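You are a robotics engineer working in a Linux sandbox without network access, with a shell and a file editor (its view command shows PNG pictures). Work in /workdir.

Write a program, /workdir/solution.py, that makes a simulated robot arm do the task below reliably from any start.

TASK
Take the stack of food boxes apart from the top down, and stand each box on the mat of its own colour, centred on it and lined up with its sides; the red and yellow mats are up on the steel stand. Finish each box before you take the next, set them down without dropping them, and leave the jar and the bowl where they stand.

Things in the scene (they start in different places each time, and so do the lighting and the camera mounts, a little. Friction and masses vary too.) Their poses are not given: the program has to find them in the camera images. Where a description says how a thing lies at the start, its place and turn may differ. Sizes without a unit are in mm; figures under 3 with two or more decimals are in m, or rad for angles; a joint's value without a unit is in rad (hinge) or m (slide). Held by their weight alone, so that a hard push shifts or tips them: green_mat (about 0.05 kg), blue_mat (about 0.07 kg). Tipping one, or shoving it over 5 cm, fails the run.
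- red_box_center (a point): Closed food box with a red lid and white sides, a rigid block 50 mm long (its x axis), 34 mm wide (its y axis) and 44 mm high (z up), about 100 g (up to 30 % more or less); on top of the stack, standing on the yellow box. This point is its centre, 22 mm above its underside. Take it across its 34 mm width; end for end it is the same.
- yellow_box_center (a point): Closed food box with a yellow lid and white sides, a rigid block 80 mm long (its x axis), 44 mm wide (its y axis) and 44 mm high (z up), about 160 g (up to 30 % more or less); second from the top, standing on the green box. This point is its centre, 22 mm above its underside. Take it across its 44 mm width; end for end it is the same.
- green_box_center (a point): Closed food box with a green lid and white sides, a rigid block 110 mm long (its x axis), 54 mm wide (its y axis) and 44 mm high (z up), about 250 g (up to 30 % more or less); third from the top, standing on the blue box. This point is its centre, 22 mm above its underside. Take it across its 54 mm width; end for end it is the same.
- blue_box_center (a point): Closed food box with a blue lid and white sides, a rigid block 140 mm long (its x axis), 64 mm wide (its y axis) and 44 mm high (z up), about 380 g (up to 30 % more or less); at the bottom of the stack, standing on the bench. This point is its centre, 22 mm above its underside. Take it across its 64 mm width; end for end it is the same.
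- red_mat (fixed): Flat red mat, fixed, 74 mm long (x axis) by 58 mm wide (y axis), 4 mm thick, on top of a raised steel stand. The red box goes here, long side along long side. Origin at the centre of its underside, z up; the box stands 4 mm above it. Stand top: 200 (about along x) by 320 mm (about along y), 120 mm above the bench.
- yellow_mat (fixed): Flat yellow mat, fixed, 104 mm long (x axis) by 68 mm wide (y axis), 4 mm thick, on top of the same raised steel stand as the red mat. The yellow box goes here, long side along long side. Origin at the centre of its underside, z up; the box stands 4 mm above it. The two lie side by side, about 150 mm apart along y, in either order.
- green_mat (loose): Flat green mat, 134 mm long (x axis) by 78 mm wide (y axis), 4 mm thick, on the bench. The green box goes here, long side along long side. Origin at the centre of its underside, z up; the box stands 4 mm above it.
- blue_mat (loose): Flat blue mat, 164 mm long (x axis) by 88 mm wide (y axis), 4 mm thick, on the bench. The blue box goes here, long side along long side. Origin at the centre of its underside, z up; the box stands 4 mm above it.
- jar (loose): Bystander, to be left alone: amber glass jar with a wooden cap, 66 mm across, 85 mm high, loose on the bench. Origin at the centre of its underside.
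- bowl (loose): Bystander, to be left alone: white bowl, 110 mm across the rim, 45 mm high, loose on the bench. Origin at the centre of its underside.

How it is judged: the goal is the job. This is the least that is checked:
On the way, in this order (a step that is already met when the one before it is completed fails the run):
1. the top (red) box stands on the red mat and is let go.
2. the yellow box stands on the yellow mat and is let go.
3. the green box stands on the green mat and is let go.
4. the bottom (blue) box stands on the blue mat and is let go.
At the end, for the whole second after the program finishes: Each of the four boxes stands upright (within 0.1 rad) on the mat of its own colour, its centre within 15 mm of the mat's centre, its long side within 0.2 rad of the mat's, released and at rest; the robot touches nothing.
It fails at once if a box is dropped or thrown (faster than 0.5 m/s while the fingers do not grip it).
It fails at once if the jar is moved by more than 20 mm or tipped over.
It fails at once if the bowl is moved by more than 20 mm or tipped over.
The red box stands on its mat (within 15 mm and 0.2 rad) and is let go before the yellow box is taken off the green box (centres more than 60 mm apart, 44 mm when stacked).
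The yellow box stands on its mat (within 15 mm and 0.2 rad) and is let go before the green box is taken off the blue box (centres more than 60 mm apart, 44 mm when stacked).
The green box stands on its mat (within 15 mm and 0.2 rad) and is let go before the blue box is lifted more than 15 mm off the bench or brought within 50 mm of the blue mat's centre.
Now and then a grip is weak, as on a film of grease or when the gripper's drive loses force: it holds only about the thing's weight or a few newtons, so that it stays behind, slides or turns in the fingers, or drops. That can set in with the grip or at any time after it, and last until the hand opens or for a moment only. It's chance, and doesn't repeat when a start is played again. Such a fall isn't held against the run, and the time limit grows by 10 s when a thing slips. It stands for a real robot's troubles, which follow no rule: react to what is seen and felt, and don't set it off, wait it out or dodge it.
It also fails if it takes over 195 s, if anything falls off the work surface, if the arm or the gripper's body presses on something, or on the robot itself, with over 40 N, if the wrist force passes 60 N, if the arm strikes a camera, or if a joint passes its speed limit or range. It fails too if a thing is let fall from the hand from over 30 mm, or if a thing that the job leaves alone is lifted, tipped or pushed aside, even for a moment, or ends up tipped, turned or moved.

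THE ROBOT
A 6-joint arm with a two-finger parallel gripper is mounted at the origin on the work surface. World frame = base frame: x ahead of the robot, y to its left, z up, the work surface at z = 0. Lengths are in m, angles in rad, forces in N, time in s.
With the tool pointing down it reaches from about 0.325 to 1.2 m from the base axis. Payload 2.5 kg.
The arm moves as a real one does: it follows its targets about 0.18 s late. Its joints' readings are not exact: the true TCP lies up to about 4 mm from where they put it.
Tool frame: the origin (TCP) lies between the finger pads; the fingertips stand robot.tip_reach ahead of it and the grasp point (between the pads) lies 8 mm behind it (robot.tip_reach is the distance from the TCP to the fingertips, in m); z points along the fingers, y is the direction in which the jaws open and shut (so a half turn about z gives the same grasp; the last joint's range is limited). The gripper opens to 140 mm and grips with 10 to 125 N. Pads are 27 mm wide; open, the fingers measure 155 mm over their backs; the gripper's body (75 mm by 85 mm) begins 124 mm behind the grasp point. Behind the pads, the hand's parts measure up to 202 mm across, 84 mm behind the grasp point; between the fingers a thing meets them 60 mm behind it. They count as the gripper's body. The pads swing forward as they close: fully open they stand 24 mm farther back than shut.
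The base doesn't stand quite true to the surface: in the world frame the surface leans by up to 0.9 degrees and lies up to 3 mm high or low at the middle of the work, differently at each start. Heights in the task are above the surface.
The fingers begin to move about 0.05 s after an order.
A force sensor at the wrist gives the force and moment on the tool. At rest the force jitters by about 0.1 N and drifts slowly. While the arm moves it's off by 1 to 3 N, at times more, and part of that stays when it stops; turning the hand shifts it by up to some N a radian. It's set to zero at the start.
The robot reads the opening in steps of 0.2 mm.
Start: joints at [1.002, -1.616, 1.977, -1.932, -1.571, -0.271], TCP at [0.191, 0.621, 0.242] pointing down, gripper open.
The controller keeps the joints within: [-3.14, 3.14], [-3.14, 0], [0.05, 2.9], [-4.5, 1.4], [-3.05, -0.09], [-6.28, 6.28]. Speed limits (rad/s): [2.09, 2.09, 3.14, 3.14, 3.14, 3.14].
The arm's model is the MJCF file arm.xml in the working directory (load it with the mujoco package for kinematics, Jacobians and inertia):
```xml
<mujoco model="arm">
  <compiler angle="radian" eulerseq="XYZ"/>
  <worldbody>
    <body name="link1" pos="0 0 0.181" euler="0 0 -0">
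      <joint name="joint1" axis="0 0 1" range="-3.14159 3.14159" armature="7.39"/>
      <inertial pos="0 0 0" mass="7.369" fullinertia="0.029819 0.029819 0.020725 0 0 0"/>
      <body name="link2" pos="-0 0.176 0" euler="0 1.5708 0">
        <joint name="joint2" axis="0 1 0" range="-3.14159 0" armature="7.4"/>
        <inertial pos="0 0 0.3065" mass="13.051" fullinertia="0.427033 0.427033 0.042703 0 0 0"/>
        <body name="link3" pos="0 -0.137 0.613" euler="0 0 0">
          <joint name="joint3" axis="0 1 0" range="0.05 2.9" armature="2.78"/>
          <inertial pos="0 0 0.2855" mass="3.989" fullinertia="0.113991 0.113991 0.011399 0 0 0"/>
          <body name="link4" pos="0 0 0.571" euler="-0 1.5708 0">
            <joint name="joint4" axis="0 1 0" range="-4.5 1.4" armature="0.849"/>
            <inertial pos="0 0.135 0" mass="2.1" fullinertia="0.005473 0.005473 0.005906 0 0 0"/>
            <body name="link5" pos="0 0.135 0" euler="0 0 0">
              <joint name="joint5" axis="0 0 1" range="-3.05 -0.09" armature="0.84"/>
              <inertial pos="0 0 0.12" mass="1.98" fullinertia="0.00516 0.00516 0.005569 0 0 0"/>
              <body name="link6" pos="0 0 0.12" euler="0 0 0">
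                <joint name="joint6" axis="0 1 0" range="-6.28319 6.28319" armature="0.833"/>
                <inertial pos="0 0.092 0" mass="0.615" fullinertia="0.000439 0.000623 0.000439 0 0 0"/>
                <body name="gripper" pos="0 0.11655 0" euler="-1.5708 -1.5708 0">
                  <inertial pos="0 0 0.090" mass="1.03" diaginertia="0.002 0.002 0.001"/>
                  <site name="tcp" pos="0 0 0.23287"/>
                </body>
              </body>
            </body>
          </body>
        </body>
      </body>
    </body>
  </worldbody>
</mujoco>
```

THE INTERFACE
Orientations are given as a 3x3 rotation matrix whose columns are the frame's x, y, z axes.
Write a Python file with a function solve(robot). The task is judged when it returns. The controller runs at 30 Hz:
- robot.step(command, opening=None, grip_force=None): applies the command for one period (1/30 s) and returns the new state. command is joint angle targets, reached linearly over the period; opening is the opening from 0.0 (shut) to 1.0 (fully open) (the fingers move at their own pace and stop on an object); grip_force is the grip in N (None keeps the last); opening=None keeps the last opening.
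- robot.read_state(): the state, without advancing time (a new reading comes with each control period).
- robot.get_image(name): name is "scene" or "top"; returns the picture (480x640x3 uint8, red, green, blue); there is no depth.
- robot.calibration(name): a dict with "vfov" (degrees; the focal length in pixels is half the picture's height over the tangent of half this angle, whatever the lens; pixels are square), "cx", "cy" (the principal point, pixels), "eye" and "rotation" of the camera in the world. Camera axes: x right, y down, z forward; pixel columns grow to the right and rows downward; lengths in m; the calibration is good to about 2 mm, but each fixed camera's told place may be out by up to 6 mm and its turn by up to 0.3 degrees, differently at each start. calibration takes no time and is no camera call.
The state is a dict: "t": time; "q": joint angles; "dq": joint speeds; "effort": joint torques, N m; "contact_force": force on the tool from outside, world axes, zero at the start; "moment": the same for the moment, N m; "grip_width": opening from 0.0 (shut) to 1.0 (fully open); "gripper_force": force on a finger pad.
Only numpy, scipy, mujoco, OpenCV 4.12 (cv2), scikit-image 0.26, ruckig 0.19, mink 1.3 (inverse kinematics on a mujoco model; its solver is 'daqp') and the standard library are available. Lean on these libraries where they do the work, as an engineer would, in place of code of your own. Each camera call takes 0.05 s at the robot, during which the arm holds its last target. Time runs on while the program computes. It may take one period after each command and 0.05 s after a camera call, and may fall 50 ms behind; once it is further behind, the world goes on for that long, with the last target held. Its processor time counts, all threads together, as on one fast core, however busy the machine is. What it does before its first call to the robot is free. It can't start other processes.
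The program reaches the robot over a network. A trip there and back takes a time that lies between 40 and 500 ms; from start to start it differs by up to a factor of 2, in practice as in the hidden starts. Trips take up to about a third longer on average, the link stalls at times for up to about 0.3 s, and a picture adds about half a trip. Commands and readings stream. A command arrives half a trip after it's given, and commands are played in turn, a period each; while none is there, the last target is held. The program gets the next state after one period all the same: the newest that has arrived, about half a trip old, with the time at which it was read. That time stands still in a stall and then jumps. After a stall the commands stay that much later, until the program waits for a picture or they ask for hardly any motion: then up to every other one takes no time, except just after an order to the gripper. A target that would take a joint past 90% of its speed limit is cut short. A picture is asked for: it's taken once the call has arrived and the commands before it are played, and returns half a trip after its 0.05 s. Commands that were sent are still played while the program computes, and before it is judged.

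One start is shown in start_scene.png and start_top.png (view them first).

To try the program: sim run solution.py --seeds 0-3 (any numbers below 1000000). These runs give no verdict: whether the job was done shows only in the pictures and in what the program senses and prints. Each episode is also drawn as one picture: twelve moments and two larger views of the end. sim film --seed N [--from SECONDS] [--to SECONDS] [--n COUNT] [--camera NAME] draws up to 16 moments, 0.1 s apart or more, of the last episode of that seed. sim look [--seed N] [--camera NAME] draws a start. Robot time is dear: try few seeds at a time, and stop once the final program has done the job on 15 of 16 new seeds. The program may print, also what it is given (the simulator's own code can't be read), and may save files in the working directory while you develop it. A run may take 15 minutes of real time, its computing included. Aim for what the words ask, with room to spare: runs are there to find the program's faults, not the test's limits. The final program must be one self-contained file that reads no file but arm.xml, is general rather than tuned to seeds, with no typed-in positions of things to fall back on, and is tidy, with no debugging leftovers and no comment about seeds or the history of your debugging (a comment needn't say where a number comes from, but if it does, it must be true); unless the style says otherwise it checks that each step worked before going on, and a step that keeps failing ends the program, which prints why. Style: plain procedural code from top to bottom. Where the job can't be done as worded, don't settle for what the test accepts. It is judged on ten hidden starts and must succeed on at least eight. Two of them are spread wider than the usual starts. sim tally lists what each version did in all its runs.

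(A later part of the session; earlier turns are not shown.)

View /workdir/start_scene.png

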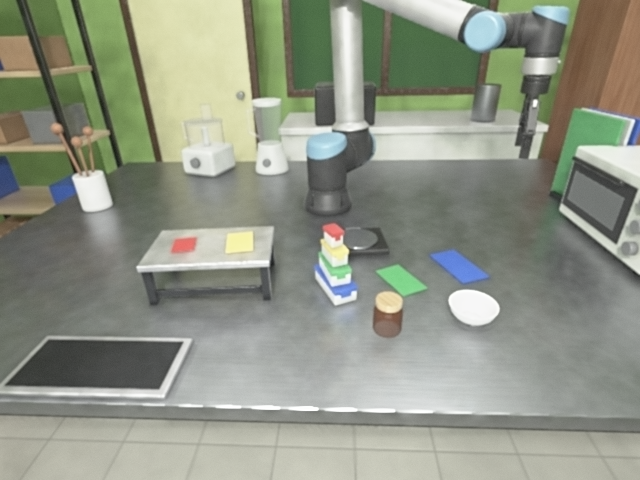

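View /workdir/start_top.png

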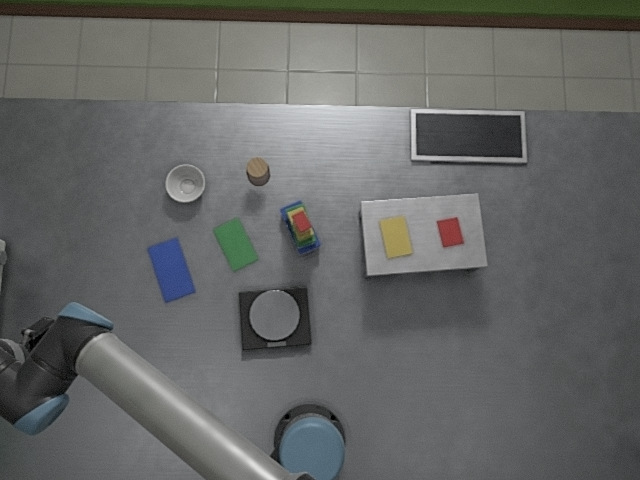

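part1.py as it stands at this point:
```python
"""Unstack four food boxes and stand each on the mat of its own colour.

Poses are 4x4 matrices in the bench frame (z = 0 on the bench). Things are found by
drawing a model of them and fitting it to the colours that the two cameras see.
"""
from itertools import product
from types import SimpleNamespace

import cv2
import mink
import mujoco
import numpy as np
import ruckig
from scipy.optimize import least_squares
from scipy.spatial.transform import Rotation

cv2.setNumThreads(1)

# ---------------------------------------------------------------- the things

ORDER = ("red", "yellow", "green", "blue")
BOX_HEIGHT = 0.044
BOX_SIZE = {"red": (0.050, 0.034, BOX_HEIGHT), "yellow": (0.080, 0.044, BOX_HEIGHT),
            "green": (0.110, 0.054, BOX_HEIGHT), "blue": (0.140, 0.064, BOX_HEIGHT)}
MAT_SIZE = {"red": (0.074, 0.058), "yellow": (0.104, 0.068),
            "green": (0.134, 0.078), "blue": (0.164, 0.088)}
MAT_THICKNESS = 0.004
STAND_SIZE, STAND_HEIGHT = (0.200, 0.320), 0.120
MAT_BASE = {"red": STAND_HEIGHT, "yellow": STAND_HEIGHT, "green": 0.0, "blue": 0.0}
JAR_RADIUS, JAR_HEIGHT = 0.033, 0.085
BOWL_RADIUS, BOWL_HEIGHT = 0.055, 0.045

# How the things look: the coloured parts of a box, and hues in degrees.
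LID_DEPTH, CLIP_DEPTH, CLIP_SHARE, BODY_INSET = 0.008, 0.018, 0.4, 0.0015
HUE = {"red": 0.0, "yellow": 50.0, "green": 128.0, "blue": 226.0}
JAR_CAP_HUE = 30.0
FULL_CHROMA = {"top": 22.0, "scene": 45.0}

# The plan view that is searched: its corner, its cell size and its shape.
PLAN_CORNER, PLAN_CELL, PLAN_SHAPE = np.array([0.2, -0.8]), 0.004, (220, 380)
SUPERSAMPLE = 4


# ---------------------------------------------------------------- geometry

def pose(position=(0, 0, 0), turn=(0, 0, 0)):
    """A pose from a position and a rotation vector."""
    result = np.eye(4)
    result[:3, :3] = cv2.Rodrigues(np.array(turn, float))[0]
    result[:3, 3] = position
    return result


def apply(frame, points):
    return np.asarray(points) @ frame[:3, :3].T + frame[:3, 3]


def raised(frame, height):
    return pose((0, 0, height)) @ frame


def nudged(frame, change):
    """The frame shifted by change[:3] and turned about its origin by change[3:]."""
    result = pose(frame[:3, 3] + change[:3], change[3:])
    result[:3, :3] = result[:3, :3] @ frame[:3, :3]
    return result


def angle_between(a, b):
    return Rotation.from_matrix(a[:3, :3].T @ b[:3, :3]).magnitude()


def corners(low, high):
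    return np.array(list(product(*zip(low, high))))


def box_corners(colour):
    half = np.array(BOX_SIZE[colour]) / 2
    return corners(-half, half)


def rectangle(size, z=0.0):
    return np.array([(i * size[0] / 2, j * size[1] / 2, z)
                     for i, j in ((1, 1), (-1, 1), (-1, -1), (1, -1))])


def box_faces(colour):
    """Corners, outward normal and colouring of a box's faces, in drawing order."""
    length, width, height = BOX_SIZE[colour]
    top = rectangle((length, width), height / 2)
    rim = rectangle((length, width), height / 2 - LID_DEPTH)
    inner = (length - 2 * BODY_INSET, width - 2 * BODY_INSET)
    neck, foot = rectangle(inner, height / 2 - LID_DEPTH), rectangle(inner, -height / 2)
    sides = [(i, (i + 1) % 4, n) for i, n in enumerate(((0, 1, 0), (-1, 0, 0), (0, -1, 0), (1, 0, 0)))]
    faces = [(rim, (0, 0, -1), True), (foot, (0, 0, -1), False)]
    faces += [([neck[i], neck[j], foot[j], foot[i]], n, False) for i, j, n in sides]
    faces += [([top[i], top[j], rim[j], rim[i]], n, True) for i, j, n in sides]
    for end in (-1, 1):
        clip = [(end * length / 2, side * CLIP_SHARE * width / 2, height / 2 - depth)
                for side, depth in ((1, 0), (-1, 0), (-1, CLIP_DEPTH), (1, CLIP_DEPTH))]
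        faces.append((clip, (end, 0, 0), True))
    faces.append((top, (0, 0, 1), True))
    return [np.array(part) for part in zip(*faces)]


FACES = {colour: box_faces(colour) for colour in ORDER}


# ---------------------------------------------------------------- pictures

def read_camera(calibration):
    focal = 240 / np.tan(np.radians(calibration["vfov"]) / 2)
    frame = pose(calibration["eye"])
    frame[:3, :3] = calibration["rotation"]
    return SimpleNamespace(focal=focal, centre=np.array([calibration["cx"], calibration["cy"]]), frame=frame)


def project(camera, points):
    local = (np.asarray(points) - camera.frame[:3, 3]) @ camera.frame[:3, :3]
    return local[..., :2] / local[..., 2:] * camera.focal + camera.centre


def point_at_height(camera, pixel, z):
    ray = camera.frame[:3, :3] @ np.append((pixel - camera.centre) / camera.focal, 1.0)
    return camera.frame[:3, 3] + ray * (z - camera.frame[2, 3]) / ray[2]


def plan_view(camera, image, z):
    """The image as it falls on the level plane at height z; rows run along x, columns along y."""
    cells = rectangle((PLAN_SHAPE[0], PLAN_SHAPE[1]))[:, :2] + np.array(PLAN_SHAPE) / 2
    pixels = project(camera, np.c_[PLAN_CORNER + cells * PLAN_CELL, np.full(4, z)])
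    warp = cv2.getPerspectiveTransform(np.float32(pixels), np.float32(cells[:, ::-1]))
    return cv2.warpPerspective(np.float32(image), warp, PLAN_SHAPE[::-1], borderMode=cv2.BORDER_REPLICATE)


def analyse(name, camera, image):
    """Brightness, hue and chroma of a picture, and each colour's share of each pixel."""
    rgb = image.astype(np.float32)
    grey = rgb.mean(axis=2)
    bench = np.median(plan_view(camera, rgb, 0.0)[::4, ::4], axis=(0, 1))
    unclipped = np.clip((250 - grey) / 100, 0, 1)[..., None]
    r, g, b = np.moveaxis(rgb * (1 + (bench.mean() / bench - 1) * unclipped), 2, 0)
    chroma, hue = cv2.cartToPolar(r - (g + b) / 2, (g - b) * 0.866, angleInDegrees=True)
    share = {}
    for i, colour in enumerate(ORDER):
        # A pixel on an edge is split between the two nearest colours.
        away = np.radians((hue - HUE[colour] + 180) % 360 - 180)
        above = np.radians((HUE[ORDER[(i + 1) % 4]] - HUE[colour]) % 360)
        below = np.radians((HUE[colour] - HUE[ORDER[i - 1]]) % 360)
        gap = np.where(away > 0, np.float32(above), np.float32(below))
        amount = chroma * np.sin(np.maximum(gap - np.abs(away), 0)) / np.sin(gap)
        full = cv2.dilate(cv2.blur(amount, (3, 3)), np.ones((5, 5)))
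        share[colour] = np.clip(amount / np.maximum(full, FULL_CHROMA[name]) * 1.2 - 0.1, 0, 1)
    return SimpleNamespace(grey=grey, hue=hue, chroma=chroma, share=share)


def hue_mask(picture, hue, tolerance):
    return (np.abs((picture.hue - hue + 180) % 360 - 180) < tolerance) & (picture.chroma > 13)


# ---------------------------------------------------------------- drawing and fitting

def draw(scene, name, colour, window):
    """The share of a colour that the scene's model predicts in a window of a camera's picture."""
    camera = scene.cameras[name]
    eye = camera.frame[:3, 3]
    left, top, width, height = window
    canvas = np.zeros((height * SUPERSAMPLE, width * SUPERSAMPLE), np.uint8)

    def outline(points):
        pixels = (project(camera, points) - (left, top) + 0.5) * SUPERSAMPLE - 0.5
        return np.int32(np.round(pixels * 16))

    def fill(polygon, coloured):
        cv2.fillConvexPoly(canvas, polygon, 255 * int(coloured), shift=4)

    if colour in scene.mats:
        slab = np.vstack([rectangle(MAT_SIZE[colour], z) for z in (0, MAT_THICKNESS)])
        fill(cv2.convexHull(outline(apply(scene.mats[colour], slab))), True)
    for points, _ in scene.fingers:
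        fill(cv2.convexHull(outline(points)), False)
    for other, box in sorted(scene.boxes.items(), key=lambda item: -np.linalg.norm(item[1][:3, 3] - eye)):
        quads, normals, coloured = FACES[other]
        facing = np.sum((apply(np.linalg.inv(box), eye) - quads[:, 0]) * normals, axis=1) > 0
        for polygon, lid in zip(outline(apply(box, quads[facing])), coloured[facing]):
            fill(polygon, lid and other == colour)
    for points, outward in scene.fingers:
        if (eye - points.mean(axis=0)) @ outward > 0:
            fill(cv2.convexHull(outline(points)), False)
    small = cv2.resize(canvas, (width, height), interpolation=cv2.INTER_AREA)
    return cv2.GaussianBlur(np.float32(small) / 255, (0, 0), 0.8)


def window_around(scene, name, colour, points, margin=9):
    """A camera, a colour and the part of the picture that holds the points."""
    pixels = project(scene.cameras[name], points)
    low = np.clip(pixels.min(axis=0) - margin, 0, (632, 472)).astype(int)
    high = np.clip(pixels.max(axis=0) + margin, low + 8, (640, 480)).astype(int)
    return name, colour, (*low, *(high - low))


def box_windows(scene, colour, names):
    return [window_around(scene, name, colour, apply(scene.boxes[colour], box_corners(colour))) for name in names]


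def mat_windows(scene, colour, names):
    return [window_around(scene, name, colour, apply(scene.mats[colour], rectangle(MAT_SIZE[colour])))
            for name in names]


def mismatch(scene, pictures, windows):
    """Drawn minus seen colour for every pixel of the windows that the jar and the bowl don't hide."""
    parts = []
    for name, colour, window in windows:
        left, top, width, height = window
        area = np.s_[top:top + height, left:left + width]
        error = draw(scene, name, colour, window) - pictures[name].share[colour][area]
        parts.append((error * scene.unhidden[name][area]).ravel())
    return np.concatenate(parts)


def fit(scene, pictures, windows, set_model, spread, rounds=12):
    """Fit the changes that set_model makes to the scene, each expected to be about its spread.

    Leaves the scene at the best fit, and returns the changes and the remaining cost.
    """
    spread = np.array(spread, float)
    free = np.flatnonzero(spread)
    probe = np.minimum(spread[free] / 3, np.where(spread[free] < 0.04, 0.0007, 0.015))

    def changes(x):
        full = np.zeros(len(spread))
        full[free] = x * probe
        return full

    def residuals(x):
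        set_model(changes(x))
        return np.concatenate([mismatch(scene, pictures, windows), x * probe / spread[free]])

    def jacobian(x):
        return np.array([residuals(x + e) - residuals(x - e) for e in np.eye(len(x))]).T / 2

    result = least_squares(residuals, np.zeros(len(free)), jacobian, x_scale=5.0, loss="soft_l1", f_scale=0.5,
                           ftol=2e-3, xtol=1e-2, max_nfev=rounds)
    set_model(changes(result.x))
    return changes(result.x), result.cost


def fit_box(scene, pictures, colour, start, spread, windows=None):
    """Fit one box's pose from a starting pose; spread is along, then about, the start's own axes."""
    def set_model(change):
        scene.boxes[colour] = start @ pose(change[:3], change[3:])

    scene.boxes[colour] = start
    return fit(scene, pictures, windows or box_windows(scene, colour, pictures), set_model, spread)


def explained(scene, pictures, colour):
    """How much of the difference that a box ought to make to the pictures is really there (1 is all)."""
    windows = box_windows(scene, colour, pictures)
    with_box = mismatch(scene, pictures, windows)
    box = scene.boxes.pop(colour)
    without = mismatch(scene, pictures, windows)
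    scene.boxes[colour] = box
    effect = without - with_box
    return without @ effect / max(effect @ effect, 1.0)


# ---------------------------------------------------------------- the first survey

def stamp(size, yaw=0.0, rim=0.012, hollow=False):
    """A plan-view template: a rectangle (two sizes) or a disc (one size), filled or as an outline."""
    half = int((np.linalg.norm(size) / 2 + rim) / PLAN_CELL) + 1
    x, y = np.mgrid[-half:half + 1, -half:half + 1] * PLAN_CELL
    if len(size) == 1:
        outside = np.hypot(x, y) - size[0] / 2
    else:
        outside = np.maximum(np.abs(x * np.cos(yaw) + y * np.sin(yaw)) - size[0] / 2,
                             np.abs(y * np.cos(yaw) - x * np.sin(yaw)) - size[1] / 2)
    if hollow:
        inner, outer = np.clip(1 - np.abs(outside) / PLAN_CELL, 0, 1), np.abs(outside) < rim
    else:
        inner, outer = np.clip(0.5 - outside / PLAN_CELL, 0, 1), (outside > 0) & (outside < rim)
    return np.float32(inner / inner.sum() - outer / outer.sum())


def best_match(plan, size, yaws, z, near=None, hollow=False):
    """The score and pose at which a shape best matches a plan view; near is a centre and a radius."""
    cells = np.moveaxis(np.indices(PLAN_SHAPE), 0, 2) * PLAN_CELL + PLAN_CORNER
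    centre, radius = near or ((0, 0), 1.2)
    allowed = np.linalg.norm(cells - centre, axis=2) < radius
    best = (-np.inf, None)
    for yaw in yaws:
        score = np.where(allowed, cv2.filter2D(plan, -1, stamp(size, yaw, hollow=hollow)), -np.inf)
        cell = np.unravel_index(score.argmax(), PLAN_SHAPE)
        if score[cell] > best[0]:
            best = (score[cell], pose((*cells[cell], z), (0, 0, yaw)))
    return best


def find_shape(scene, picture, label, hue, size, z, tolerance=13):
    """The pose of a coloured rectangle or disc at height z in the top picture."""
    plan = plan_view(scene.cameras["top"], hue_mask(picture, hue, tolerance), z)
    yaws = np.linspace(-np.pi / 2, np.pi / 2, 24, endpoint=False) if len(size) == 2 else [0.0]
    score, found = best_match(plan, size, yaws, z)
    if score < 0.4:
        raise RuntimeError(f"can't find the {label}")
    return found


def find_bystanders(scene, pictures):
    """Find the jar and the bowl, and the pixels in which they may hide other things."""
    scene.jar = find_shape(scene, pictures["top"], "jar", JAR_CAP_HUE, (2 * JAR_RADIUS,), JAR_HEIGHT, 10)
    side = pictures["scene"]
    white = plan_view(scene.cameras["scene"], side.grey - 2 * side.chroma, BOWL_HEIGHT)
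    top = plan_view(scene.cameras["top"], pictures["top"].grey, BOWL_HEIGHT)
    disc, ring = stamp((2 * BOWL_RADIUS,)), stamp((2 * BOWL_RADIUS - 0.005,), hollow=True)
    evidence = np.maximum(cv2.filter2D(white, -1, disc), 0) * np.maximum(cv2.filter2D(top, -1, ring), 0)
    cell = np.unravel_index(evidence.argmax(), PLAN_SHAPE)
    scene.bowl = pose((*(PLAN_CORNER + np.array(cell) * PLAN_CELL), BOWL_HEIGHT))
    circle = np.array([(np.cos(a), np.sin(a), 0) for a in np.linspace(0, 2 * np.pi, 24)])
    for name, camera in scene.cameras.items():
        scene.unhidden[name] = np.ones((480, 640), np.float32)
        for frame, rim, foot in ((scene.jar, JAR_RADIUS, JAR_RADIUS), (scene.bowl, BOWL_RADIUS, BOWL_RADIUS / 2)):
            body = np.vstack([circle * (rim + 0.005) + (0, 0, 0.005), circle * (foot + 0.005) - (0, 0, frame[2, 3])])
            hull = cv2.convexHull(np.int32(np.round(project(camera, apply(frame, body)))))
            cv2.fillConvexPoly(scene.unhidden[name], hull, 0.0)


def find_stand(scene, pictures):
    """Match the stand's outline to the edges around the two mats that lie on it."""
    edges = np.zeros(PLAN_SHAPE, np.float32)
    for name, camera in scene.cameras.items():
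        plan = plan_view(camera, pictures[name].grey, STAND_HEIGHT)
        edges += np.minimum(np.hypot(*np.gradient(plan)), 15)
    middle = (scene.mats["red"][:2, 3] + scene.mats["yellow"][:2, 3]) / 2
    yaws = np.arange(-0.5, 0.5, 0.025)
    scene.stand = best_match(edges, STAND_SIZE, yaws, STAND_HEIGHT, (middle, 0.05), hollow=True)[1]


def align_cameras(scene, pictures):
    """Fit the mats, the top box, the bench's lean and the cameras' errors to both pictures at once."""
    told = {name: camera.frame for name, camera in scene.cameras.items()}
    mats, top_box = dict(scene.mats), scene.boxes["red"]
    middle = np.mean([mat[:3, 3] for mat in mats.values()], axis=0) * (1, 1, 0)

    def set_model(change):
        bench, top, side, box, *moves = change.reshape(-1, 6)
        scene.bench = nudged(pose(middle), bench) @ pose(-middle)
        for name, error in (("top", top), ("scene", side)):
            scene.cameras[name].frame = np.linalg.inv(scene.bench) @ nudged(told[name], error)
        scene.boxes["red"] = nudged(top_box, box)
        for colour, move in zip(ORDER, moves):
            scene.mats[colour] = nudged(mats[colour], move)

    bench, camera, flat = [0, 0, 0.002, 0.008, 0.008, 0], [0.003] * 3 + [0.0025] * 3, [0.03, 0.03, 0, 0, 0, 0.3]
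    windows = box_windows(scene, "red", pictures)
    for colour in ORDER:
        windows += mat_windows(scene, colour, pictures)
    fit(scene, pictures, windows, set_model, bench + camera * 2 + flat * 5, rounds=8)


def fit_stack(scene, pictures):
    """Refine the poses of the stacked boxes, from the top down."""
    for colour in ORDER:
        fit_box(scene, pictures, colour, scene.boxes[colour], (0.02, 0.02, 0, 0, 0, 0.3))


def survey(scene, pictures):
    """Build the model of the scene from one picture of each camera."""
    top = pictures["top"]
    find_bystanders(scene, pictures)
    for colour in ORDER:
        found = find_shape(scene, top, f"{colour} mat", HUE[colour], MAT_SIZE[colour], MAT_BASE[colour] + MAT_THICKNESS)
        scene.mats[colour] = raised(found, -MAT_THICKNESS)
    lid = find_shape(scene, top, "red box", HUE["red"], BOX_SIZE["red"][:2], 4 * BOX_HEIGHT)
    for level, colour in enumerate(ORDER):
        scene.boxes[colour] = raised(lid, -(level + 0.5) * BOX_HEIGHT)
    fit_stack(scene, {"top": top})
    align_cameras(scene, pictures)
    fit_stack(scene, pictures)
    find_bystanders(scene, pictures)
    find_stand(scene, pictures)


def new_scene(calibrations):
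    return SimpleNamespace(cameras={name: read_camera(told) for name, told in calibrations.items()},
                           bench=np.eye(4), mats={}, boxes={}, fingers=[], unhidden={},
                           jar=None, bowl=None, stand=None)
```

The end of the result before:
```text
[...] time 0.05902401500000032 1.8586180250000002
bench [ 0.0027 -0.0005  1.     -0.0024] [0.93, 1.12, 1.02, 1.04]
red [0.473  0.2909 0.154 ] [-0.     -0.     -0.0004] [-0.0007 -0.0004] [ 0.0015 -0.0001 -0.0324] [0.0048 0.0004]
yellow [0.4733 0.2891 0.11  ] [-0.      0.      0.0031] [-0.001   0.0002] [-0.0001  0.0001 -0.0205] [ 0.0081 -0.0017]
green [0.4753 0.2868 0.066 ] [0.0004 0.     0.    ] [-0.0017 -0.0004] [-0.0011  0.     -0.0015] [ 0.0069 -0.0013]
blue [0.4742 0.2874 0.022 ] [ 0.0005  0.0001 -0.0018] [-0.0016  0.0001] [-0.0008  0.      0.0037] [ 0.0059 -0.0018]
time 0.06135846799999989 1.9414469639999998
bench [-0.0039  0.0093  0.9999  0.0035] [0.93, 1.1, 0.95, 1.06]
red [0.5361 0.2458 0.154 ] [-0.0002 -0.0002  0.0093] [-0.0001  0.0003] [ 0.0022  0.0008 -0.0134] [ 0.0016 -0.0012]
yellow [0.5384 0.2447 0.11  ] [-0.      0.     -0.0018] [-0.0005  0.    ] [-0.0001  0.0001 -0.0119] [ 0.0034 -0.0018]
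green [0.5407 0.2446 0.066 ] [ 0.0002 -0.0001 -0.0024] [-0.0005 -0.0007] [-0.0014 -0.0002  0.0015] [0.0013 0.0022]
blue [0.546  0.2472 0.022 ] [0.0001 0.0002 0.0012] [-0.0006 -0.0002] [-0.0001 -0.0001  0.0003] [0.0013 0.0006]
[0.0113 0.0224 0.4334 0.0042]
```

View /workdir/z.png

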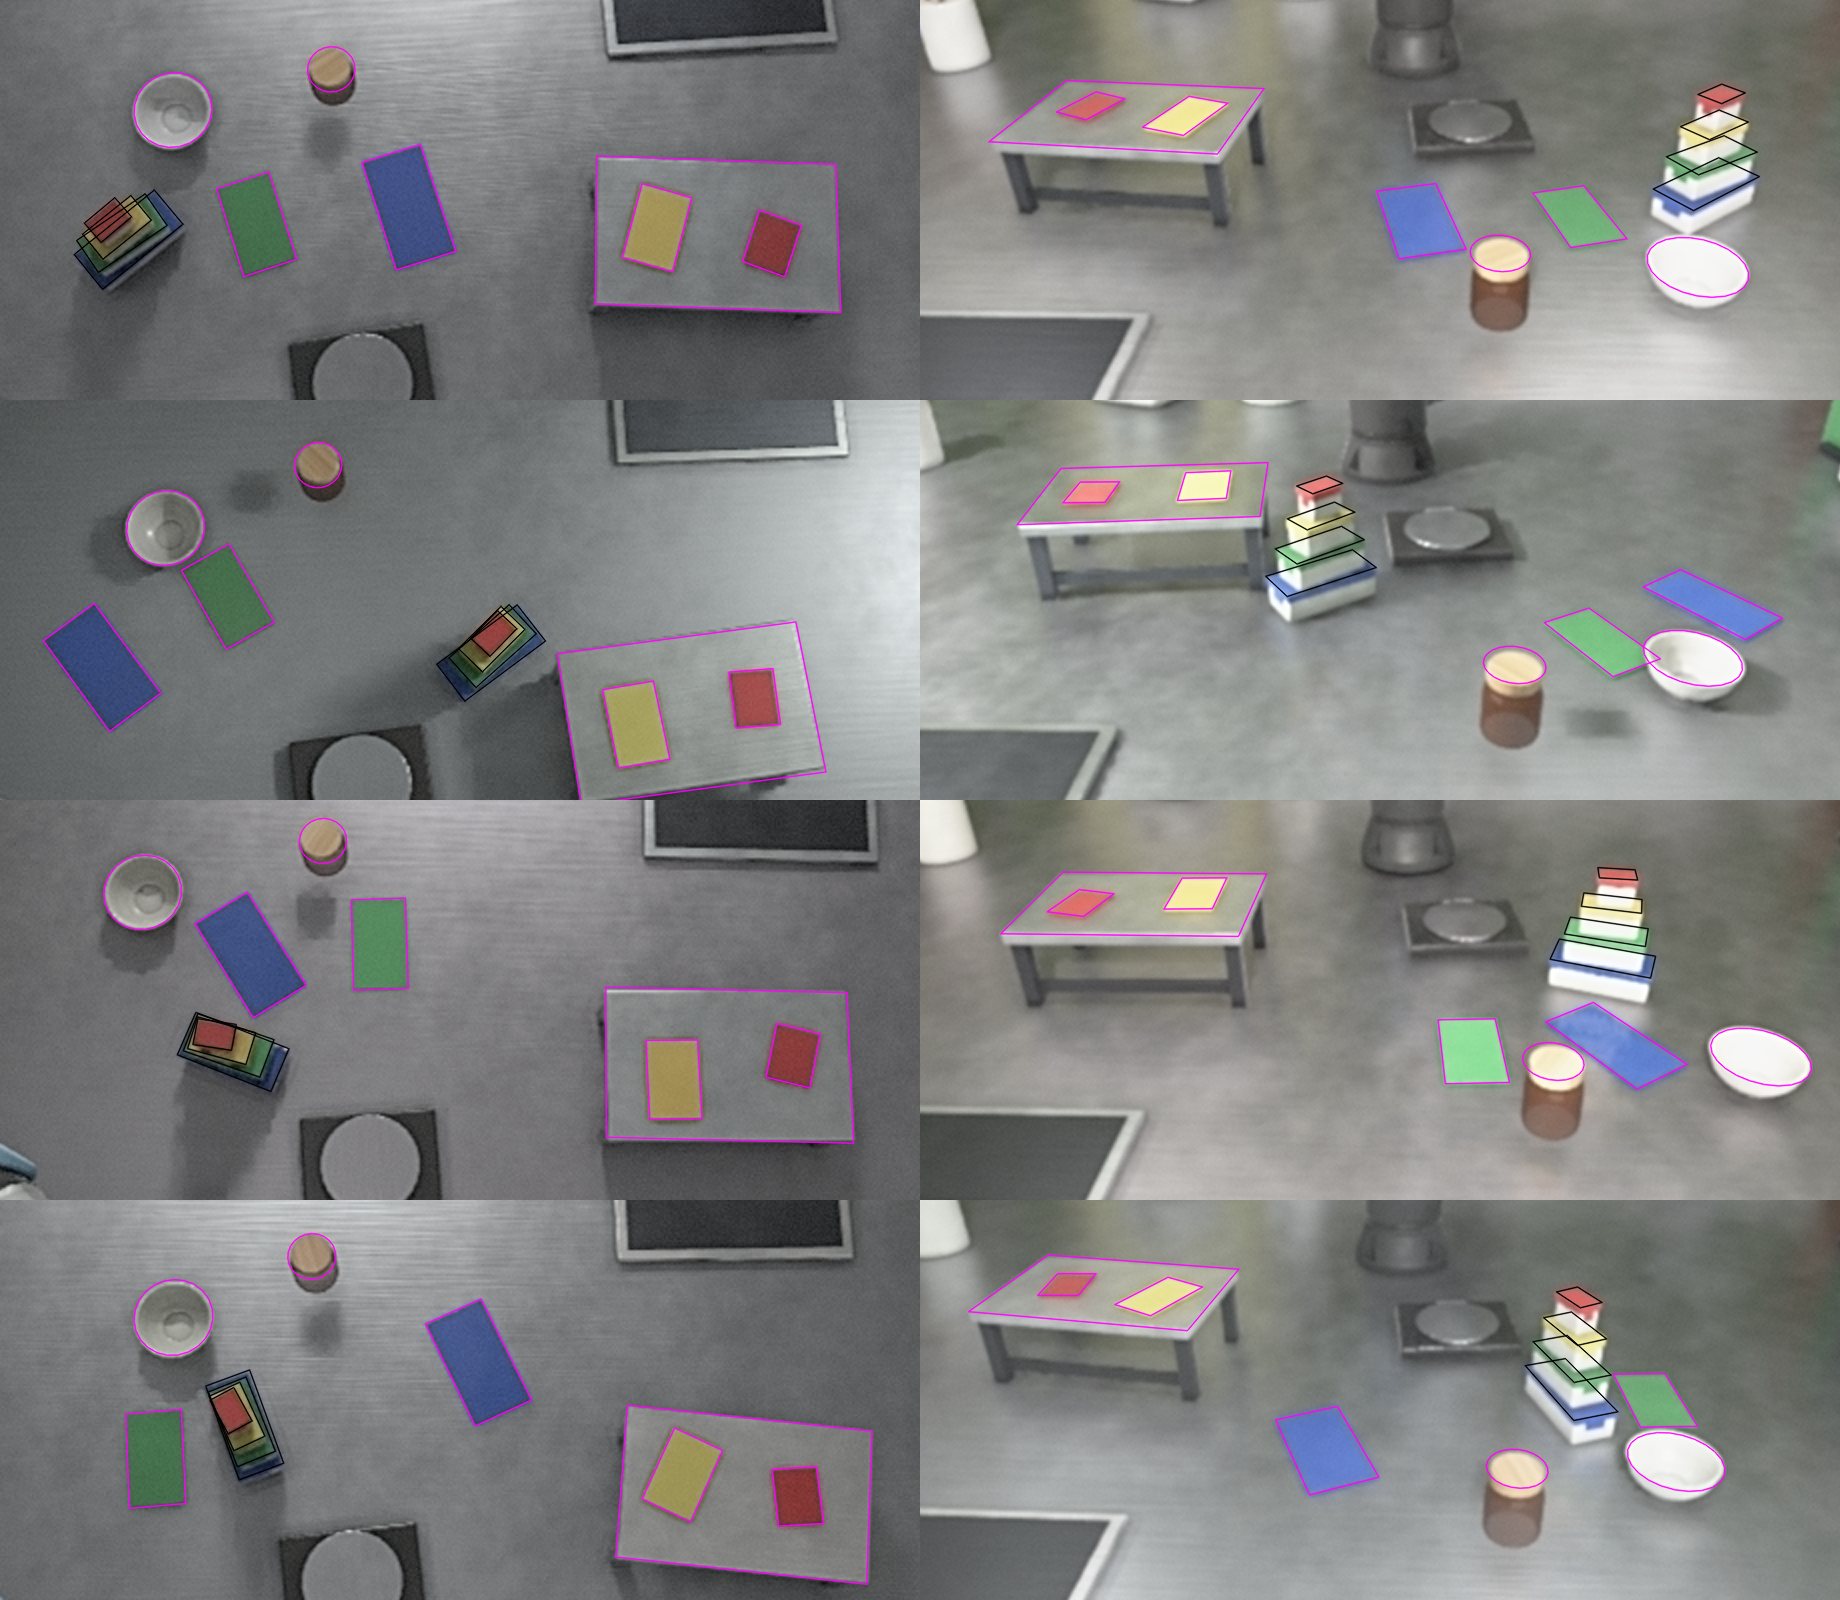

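```bash
cd /workdir; python3 - <<'E'
s=open('part1.py').read()
s=s.replace("0.008, 0.018, 0.4, 0.0015","0.0105, 0.021, 0.42, 0.003")
a=s.index("def fit_box("); b=s.index("def explained")
s=s[:a]+'''def fit_box(scene, pictures, colour, start, spread, axes=np.eye(3), windows=None):
    """Fit one box's pose from a starting pose; spread is along, then about, the given axes."""
    def set_model(change):
        scene.boxes[colour] = nudged(start, np.append(axes @ change[:3], axes @ change[3:]))

    scene.boxes[colour] = start
    return fit(scene, pictures, windows or box_windows(scene, colour, pictures), set_model, spread)


'''+s[b:]
s=s.replace("(0.02, 0.02, 0, 0, 0, 0.3))","FLAT)").replace("SUPERSAMPLE = 4\n","SUPERSAMPLE = 4\nFLAT = (0.02, 0.02, 0, 0, 0, 0.3)  # the freedom of a thing that lies on a level surface\n")
s=s.replace("bench, camera, flat = [0, 0, 0.002, 0.008, 0.008, 0], [0.003] * 3 + [0.0025] * 3, [0.03, 0.03, 0, 0, 0, 0.3]","bench, camera = (0, 0, 0.002, 0.008, 0.008, 0), (0.003,) * 3 + (0.0025,) * 3").replace("flat * 5","FLAT * 5")
s=s.replace('''

# ---------------------------------------------------------------- geometry''','''
# ---------------------------------------------------------------- the robot

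PERIOD = 1 / 30
FULL_OPENING = 0.140
GRIP_FORCE = 40.0
TRAVEL_HEIGHT = 0.25
TRAVEL_JOINT_SPEED = [1.5, 1.2, 1.5, 2.0, 2.0, 2.2]
FREE_SPEED, CARRY_SPEED, NEAR_SPEED = 0.30, 0.25, 0.12
TURN_RADIUS = 0.18  # a turn of one radian takes as long as a straight move this long
TOUCH_FORCE = 4.0
TIME_LIMIT = 195.0
ATTEMPTS = 5


# ---------------------------------------------------------------- geometry''')
open('part1.py','w').write(s)
E
cat > part2.py <<'E'


# ---------------------------------------------------------------- room to move

def obstacles(scene, carried):
    """Everything but the carried box as an upright prism: frame at its top, half sizes, rounding."""
    prisms = [(scene.stand, np.array(STAND_SIZE) / 2, 0.0),
              (scene.jar, np.zeros(2), JAR_RADIUS), (scene.bowl, np.zeros(2), BOWL_RADIUS)]
    prisms += [(raised(box, BOX_HEIGHT / 2), np.array(BOX_SIZE[colour][:2]) / 2, 0.0)
               for colour, box in scene.boxes.items() if colour != carried]
    return prisms


def clearance(prisms, points):
    """The least distance from the points to the prisms; negative inside one."""
    least = np.inf
    for frame, half, rounding in prisms:
        local = apply(np.linalg.inv(frame), points)
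        beyond = np.abs(local[:, :2]) - half
        aside = np.linalg.norm(np.maximum(beyond, 0), axis=1) + np.minimum(beyond.max(axis=1), 0) - rounding
        gaps = np.c_[aside, local[:, 2]]
        least = min(least, np.min(np.linalg.norm(np.maximum(gaps, 0), axis=1) + np.minimum(gaps.max(axis=1), 0)))
    return least


def hand_points(gap):
    """Points on the hand's outside in the tool frame, with the pads this far apart."""
    knuckle = max(gap / 2 + 0.033, 0.064)
    behind = np.linspace(-0.008, 0.20, 22)
    levels = (-0.008, 0.035, 0.092, 0.125, 0.16)
    across = np.interp(behind, levels, (gap / 2 + 0.008, gap / 2 + 0.010, knuckle, knuckle, 0.045))
    along = np.interp(behind, levels, (0.014, 0.014, 0.020, 0.038, 0.045))
    return np.array([(i * x, j * y, -z) for x, y, z in zip(along, across, behind)
                     for i in (-1, 0, 1) for j in (-1, 1)])


def box_points(colour):
    """Points all over a box, in its own frame."""
    steps = product(np.linspace(-0.5, 0.5, 7), np.linspace(-0.5, 0.5, 4), (-0.5, 0.5))
    return np.array(list(steps)) * BOX_SIZE[colour]


def between(start, goal, share):
    """The pose a share of the way along the straight move from start to goal."""
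    turn = Rotation.from_matrix(goal[:3, :3] @ start[:3, :3].T).as_rotvec()
    return nudged(start, share * np.append(goal[:3, 3] - start[:3, 3], turn))


def at_height(frame, z):
    return raised(frame, z - frame[2, 3])


def carry_height(scene, colour, start, goal, in_hand, gap):
    """The lowest tool height at which the hand and its box pass everything with room to spare."""
    points = np.vstack([hand_points(gap), apply(in_hand, box_points(colour))])
    path = np.vstack([apply(at_height(between(start, goal, share), 0.0), points) for share in np.linspace(0, 1, 30)])
    height = max(start[2, 3], goal[2, 3] + 0.03, 0.06 - path[:, 2].min())
    while clearance(obstacles(scene, colour), path + (0, 0, height)) < 0.025:
        height += 0.01
    return height


# ---------------------------------------------------------------- moving the arm

def new_arm(robot):
    configuration = mink.Configuration(mujoco.MjModel.from_xml_path("arm.xml"))
    task = mink.FrameTask("tcp", "site", position_cost=1.0, orientation_cost=0.3)
    state = robot.read_state()
    q = np.array(state["q"])
    return SimpleNamespace(robot=robot, configuration=configuration, task=task, state=state, q=q,
                           parked=q + (0.25, 0, 0, 0, 0, 0), gap=FULL_OPENING, held_width=None,
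                           bench=np.eye(4), offset_covariance=np.eye(2) * 0.005 ** 2)


def tool_pose(arm, q=None):
    """The tool's pose in the bench frame, by default as last commanded."""
    arm.configuration.update(arm.q if q is None else np.array(q))
    return np.linalg.inv(arm.bench) @ arm.configuration.get_transform_frame_to_world("tcp", "site").as_matrix()


def joints_for(arm, tool, guess):
    """Joint angles near the guess that put the tool at a pose, or None."""
    arm.configuration.update(guess)
    arm.task.set_target(mink.SE3.from_matrix(arm.bench @ tool))
    for _ in range(60):
        if np.linalg.norm(arm.task.compute_error(arm.configuration)) < 2e-5:
            return arm.configuration.q.copy()
        change = mink.solve_ik(arm.configuration, [arm.task], 1.0, "daqp", damping=1e-6)
        arm.configuration.integrate_inplace(change / max(1.0, np.abs(change).max() / 0.3), 1.0)
    return None


def facing(arm, tool):
    """The parked posture, swung round to face a tool pose."""
    parked = tool_pose(arm, arm.parked)
    swing = np.arctan2(tool[1, 3], tool[0, 3]) - np.arctan2(parked[1, 3], parked[0, 3])
    return arm.parked + (swing, 0, 0, 0, 0, 0)


def box_lost(arm):
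    return arm.held_width is not None and arm.state["grip_width"] * FULL_OPENING < arm.held_width - 0.006


def step(arm, tool=None):
    """Command one period, at a new tool pose if one is given."""
    if tool is not None:
        q = joints_for(arm, tool, arm.q)
        if q is None:
            raise RuntimeError(f"can't reach {np.round(tool[:3, 3], 3)}")
        arm.q = q
    arm.state = arm.robot.step(arm.q, opening=arm.gap / FULL_OPENING, grip_force=GRIP_FORCE)


def hold(arm, seconds):
    for _ in range(round(seconds / PERIOD)):
        step(arm)


def profile(start, goal, speeds, ramp):
    """A smooth rest-to-rest move, one position per period; ramp is about the time to reach full speed."""
    request = ruckig.InputParameter(len(start))
    request.current_position, request.target_position = list(start), list(goal)
    request.max_velocity = list(speeds)
    request.max_acceleration = [speed / ramp for speed in speeds]
    request.max_jerk = [3 * speed / ramp ** 2 for speed in speeds]
    request.synchronization = ruckig.Synchronization.Phase
    trajectory = ruckig.Trajectory(len(start))
    ruckig.Ruckig(len(start)).calculate(request, trajectory)
    times = np.arange(PERIOD, trajectory.duration + PERIOD, PERIOD)
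    return [np.array(trajectory.at_time(min(t, trajectory.duration))[0]) for t in times]


def travel(arm, goal):
    """Move the empty hand high above the things, to the given joint angles."""
    for arm.q in profile(arm.q, goal, TRAVEL_JOINT_SPEED, 0.4):
        step(arm)


def move(arm, goal, speed):
    """Move the tool in a straight line; stops early and returns False if the box is lost."""
    start = tool_pose(arm)
    length = max(np.linalg.norm(goal[:3, 3] - start[:3, 3]), TURN_RADIUS * angle_between(start, goal), 1e-6)
    shares = [0.0] + [done[0] / length for done in profile([0.0], [length], [speed], 0.3)]
    for before, share in zip(shares, shares[1:]):
        step(arm, between(start, goal, share))
        if box_lost(arm):
            for slowing in np.linspace(0.9, 0.1, 8):
                share = min(1.0, share + slowing * pace) if (pace := shares[1] if False else share - before) else share
            return False
    return True


def wait_for_arm(arm):
    """Hold until the readings show the arm at rest at its target."""
    for _ in range(90):
        step(arm)
        if np.abs(arm.state["q"] - arm.q).max() < 0.002 and np.abs(arm.state["dq"]).max() < 0.012:
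            return


def wait_for_fingers(arm, arrived):
    """Hold until the fingers rest at a gap that the test accepts; returns that gap, or None."""
    gaps, times = [], []
    for _ in range(120):
        step(arm)
        gaps.append(arm.state["grip_width"] * FULL_OPENING)
        times.append(arm.state["t"])
        recent = np.array(gaps)[np.array(times) >= times[-1] - 0.12]
        if len(recent) > 2 and np.ptp(recent) < 0.0005 and arrived(gaps[-1]):
            return gaps[-1]
    return None


def open_fingers(arm, gap):
    arm.held_width, arm.gap = None, gap
    if wait_for_fingers(arm, lambda now: abs(now - gap) < 0.003) is None:
        raise RuntimeError("the fingers don't open")


def park(arm):
    """Rise and swing the arm out of the cameras' way."""
    tool = tool_pose(arm)
    move(arm, at_height(tool, max(TRAVEL_HEIGHT, tool[2, 3])), FREE_SPEED)
    travel(arm, arm.parked)


def look(arm, scene, names=("scene", "top")):
    return {name: analyse(name, scene.cameras[name], arm.robot.get_image(name)) for name in names}


# ---------------------------------------------------------------- handling a box

def lower_until_touch(arm, lowest):
    """Lower the tool until the box meets something, at most to a height; returns whether it was felt.

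    The command stays a few millimetres ahead of the readings, so a slow link can't drive it in hard.
    """
    wait_for_arm(arm)
    tool = tool_pose(arm)
    sag = tool[2, 3] - tool_pose(arm, arm.state["q"])[2, 3]
    forces = [arm.state["contact_force"][2]]
    for _ in range(300):
        height = tool_pose(arm, arm.state["q"])[2, 3] + sag
        if box_lost(arm) or height < lowest + 0.0005:
            break
        if forces[-1] - np.median(forces[-30:]) > TOUCH_FORCE:
            move(arm, at_height(tool, height + 0.0003), NEAR_SPEED)
            return True
        tool = at_height(tool, max(tool[2, 3] - 0.012 * PERIOD, min(tool[2, 3], height - 0.004), lowest))
        step(arm, tool)
        forces.append(arm.state["contact_force"][2])
    return False


def see_held_box(arm, scene, colour, in_hand, standing_at=None):
    """The held box's pose as the scene camera sees it, or None if it isn't seen.

    It may have slid or turned in the fingers, unless it is known to stand at a height.
    """
    hold(arm, 0.3)
    pictures = look(arm, scene, ("scene",))
    tool = tool_pose(arm)
    near, far = arm.held_width / 2, arm.held_width / 2 + 0.009
    scene.fingers = [(apply(tool, corners((-0.0135, side * near, -0.07), (0.0135, side * far, 0.009))),
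                      side * tool[:3, 1]) for side in (-1, 1)]
    expected = tool @ in_hand
    if standing_at is None:
        starts, spread = [raised(expected, -slide) for slide in (0, 0.012, 0.024)], (0.002, 0.005, 0.02, 0, 0.2, 0)
    else:
        starts, spread = [at_height(expected, standing_at)], (0.01, 0.01, 0, 0, 0, 0)
    region = np.vstack([apply(start, box_corners(colour)) for start in starts])
    windows = [window_around(scene, "scene", colour, region)]
    fits = []
    for start in starts:
        cost = fit_box(scene, pictures, colour, start, spread, tool[:3, :3], windows)[1]
        fits.append((cost, scene.boxes[colour]))
    scene.boxes[colour] = min(fits, key=lambda entry: entry[0])[1]
    seen = explained(scene, pictures, colour) > 0.5
    scene.fingers = []
    return scene.boxes[colour] if seen else None


def has_slipped(expected, seen):
    return expected[2, 3] - seen[2, 3] > 0.009 or angle_between(expected, seen) > 0.15


def set_down(arm, target, in_hand):
    """Bring the held box down to a pose on its support; returns whether the touch was felt."""
    tool = target @ np.linalg.inv(in_hand)
    now = tool_pose(arm)
    above = move(arm, at_height(tool, max(now[2, 3], tool[2, 3] + 0.008)), NEAR_SPEED)
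    return above and move(arm, raised(tool, 0.008), NEAR_SPEED) and lower_until_touch(arm, tool[2, 3] - 0.008)


def learn_offset(arm, miss, taken_along, placed_along):
    """Shift the bench frame, by a Kalman update, to account for a held box that is seen off its place.

    The jaws centre a box across its width, but an error along its length at the pick stays in the hand.
    """
    effect = np.outer(placed_along[:2], taken_along[:2]) - np.eye(2)
    covariance = arm.offset_covariance
    gain = covariance @ effect.T @ np.linalg.inv(effect @ covariance @ effect.T + np.eye(2) * 0.002 ** 2)
    arm.bench = arm.bench @ pose((*(gain @ miss[:2]), 0))
    arm.offset_covariance = (np.eye(2) - gain @ effect) @ covariance + np.eye(2) * 0.001 ** 2


def grip(arm, plan):
    """Come down over the box and close the fingers; returns whether they hold its width."""
    arm.gap = plan.gap
    above = at_height(plan.pick, max(TRAVEL_HEIGHT, plan.pick[2, 3] + 0.06))
    travel(arm, joints_for(arm, above, facing(arm, above)))
    move(arm, raised(plan.pick, 0.05), FREE_SPEED)
    move(arm, plan.pick, NEAR_SPEED)
    hold(arm, 0.25)
    arm.gap = 0.0
    gap = wait_for_fingers(arm, lambda now: now < plan.gap - 0.004)
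    if gap is None or abs(gap - plan.width) > 0.005:
        return False
    arm.held_width = gap
    return True


def carry(arm, scene, colour, plan):
    """Take the box to the plan's target and set it down; returns what went wrong, if anything."""
    source = scene.boxes[colour]
    in_hand = np.linalg.inv(plan.pick) @ source
    if not grip(arm, plan):
        return "the fingers didn't close on it"

    lifted = raised(plan.pick, 0.025)
    move(arm, lifted, NEAR_SPEED)
    seen = see_held_box(arm, scene, colour, in_hand)
    print(" lift", arm.state["t"], None if seen is None else ((seen - lifted @ in_hand)[:3, 3] * 1000).round(1), None if seen is None else angle_between(seen, source))
    if box_lost(arm):
        return "it slid out of the fingers"
    if seen is not None and has_slipped(lifted @ in_hand, seen):
        set_down(arm, source, np.linalg.inv(lifted) @ seen)
        return "it slipped as it was lifted"

    place = plan.target @ np.linalg.inv(in_hand)
    height = carry_height(scene, colour, lifted, place, in_hand, plan.width)
    hover = raised(place, 0.035)
    for goal in (at_height(lifted, height), at_height(place, height), at_height(place, min(height, hover[2, 3]))):
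        if not move(arm, goal, CARRY_SPEED):
            return "it fell on the way"
    seen = see_held_box(arm, scene, colour, in_hand)
    if box_lost(arm):
        return "it fell on the way"
    tool, held = tool_pose(arm), in_hand
    print(" hover", arm.state["t"], height, None if seen is None else ((seen - tool @ in_hand)[:3, 3] * 1000).round(1), None if seen is None else angle_between(seen, tool @ in_hand))
    slipped = seen is not None and has_slipped(tool @ in_hand, seen)
    if slipped:
        held = np.linalg.inv(tool) @ seen
    elif seen is not None:
        held = np.linalg.inv(tool) @ pose((*(seen - tool @ in_hand)[:2, 3], 0)) @ tool @ in_hand

    for correction in range(3):
        felt = set_down(arm, plan.target, held)
        if box_lost(arm):
            return "it slid out of the fingers"
        tool = tool_pose(arm)
        held = np.linalg.inv(tool) @ at_height(tool @ held, plan.target[2, 3])
        seen = see_held_box(arm, scene, colour, held, standing_at=plan.target[2, 3])
        print(" down", arm.state["t"], felt, "dz", (tool - place)[2, 3] * 1000, None if seen is None else ((seen - plan.target)[:3, 3] * 1000).round(1))
        if seen is None or not felt:
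            break
        if correction == 0 and not slipped:
            learn_offset(arm, (seen - tool @ in_hand)[:3, 3], source[:3, 0], plan.target[:3, 0])
            print(" offset", ((arm.bench - scene.bench)[:3, 3] * 1000).round(1))
        if np.linalg.norm((seen - plan.target)[:2, 3]) < 0.004 or correction == 2:
            break
        tool = tool_pose(arm)
        held = np.linalg.inv(tool) @ seen
        move(arm, raised(tool, 0.008), NEAR_SPEED)
    return None


def seat(scene, colour):
    """The pose of a box that stands squarely on its mat."""
    return raised(scene.mats[colour], MAT_THICKNESS + BOX_HEIGHT / 2)


def plan_move(arm, scene, colour):
    box = scene.boxes[colour]
    width = BOX_SIZE[colour][1]
    half_turn = pose(turn=(0, 0, np.pi))
    pick = box @ pose(turn=(np.pi, 0, 0))
    natural = tool_pose(arm, facing(arm, pick))
    pick = min((pick, pick @ half_turn), key=lambda tool: angle_between(tool, natural))
    target = min((seat(scene, colour), seat(scene, colour) @ half_turn), key=lambda goal: angle_between(goal, box))
    place = target @ np.linalg.inv(box) @ pick
    prisms = [prism for prism in obstacles(scene, colour)]
    def room(tool, gap):
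        return clearance([p for p in prisms if p[0][2, 3] > tool[2, 3] - 0.01], apply(tool, hand_points(gap)))
    margin = max((0.022, 0.018, 0.014, 0.010), key=lambda m: min(m, room(pick, width + 2 * m)))
    print(colour, "room", room(pick, width + 2 * margin), margin, room(place, width + 0.02))
    return SimpleNamespace(pick=pick, target=target, width=width, gap=width + 2 * margin)


def solve(robot):
    arm = new_arm(robot)
    scene = new_scene({name: robot.calibration(name) for name in ("scene", "top")})
    travel(arm, arm.parked)
    pictures = look(arm, scene)
    survey(scene, pictures)
    arm.bench = scene.bench.copy()
    for colour in ORDER:
        fit_box(scene, pictures, colour, scene.boxes[colour], FLAT)
        plan = plan_move(arm, scene, colour)
        trouble = carry(arm, scene, colour, plan)
        print(trouble)
        open_fingers(arm, plan.width + 0.02)
        park(arm)
        pictures = look(arm, scene)
        if trouble: return
        fit_box(scene, pictures, colour, plan.target, FLAT)
        print(" placed", arm.state["t"], ((scene.boxes[colour] - plan.target)[:3, 3] * 1000).round(1), angle_between(scene.boxes[colour], plan.target), explained(scene, pictures, colour))
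E
python3 - <<'E'
s=open('/workdir/part2.py').read()
s=s.replace('''            for slowing in np.linspace(0.9, 0.1, 8):
                share = min(1.0, share + slowing * pace) if (pace := shares[1] if False else share - before) else share
''','''            for braking in np.cumsum(np.linspace(0.9, 0.1, 6)) * (share - before):
                step(arm, between(start, goal, min(1.0, share + braking)))
''')
open('/workdir/part2.py','w').write(s)
E
cat > rec.py <<'E'


import pickle as _pk, time as _tm, copy as _cp, sys as _sys
_solve = solve
_LOG = dict(steps=[], pics=[], snaps=[])
_look = look
def look(arm, scene, names=("scene", "top")):
    f = _sys._getframe(1)
    _LOG['snaps'].append(dict(n=len(_LOG['pics']), names=names, who=f.f_code.co_name, tool=tool_pose(arm), held=arm.held_width, t=arm.state['t'],
        loc={k: _cp.copy(v) for k, v in f.f_locals.items() if k in ('colour', 'in_hand', 'standing_at')},
        scene={k: _cp.deepcopy(v) for k, v in vars(scene).items() if k != 'unhidden'}))
    return _look(arm, scene, names)
class _R:
    def __init__(s, r): s.r = r; s.tip_reach = r.tip_reach
    def read_state(s): return s.r.read_state()
    def calibration(s, n): _LOG['c' + n] = s.r.calibration(n); return _LOG['c' + n]
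    def get_image(s, n):
        im = s.r.get_image(n); _LOG['pics'].append((n, len(_LOG['steps']), im)); return im
    def step(s, q, opening=None, grip_force=None):
        st = s.r.step(q, opening=opening, grip_force=grip_force); _LOG['steps'].append((np.array(q), opening, st)); return st
def solve(robot):
    try: _solve(_R(robot))
    finally:
        fn = f"data/r_{_tm.time_ns() % 10**14}.pkl"; print(fn); _pk.dump(_LOG, open(fn, 'wb'))
E
cat part1.py part2.py rec.py > dev.py; time sim run dev.py --seeds 0-1
```

```text
seed 0: stopped at 32.67 s: the program stopped with an error, or used up its computing time (32.67 s, 2.46 s of it while the program computed)
  peaks (forces smoothed over 0.04 s; joint_speed as a share of its limit): {'wrist_N': 48.25, 'joint_speed': 0.72}
  printed:
    Traceback (most recent call last):
      File "/workdir/dev.py", line 802, in solve
        try: _solve(_R(robot))
             ~~~~~~^^^^^^^^^^^
      File "/workdir/dev.py", line 773, in solve
        trouble = carry(arm, scene, colour, plan)
      File "/workdir/dev.py", line 737, in carry
        move(arm, raised(tool, 0.008), NEAR_SPEED)
        ~~~~^^^^^^^^^^^^^^^^^^^^^^^^^^^^^^^^^^^^^^
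      File "/workdir/dev.py", line 546, in move
        shares = [0.0] + [done[0] / length for done in profile([0.0], [length], [speed], 0.3)]
                                                       ~~~~~~~^^^^^^^^^^^^^^^^^^^^^^^^^^^^^^^
      File "/workdir/dev.py", line 531, in profile
        ruckig.Ruckig(len(start)).calculate(request, trajectory)
        ~~~~~~~~~~~~~~~~~~~~~~~~~~~~~~~~~~~^^^^^^^^^^^^^^^^^^^^^
    ruckig.RuckigError: 
    [ruckig] error in step 1, dof: 0 input: 
    inp.synchronization = Synchronization.Phase
    inp.current_position = [0]
    inp.current_velocity = [0]
    inp.current_acceleration = [0]
    inp.target_position = [0.008000000000000007]
    inp.target_velocity = [0]
    inp.target_acceleration = [0]
    inp.max_velocity = [0.12]
    inp.max_acceleration = [0.4]
    inp.max_jerk = [4]
    inp.max_position = [inf]
    inp.min_position = [-inf]
    
    red room inf 0.022 inf
     lift 7.925 [ 0.7 -1.9 -0. ] 0.09257433360573644
     hover 12.0167 0.179 [0.1 0.3 0.5] 0.04323144692149977
     down 15.5667 True dz -1.6653130943933836 [-1.4 -1.2  0. ]
     offset [ 1.   0.2 -0. ]
    None
     placed 19.2417 [-1.2 -0.9  0. ] 0.02426617827929228 0.8189287
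    yellow room 0.43522439665373813 0.022 0.08374129783590849
     lift 24.5833 [ 0.6 -1.8 -2.1] 0.02828844395646473
     hover 28.4167 0.176 [0.6 1.  1.2] 0.011748281618757824
     down 32.2583 True dz -1.0913571616690265 [-4.4 -2.1 -0. ]
     offset [ 4.6 -0.3 -0. ]
    data/r_16326981675486.pkl
seed 1: ran (16.32 s, 2.14 s of it while the program computed)
  peaks (forces smoothed over 0.04 s; joint_speed as a share of its limit): {'wrist_N': 19.7, 'joint_speed': 0.72}
  printed:
    red room inf 0.022 inf
     lift 7.9417 [0.8 1.5 2.8] 0.21618107966706765
    it slipped as it was lifted
    data/r_16326909912305.pkl
seed 0 drawn, picture: /workdir/pics/film_6_0.png
seed 1 drawn, picture: /workdir/pics/film_6_1.png
2 run

real	0m28.603s
user	0m0.035s
sys	0m0.000s
```

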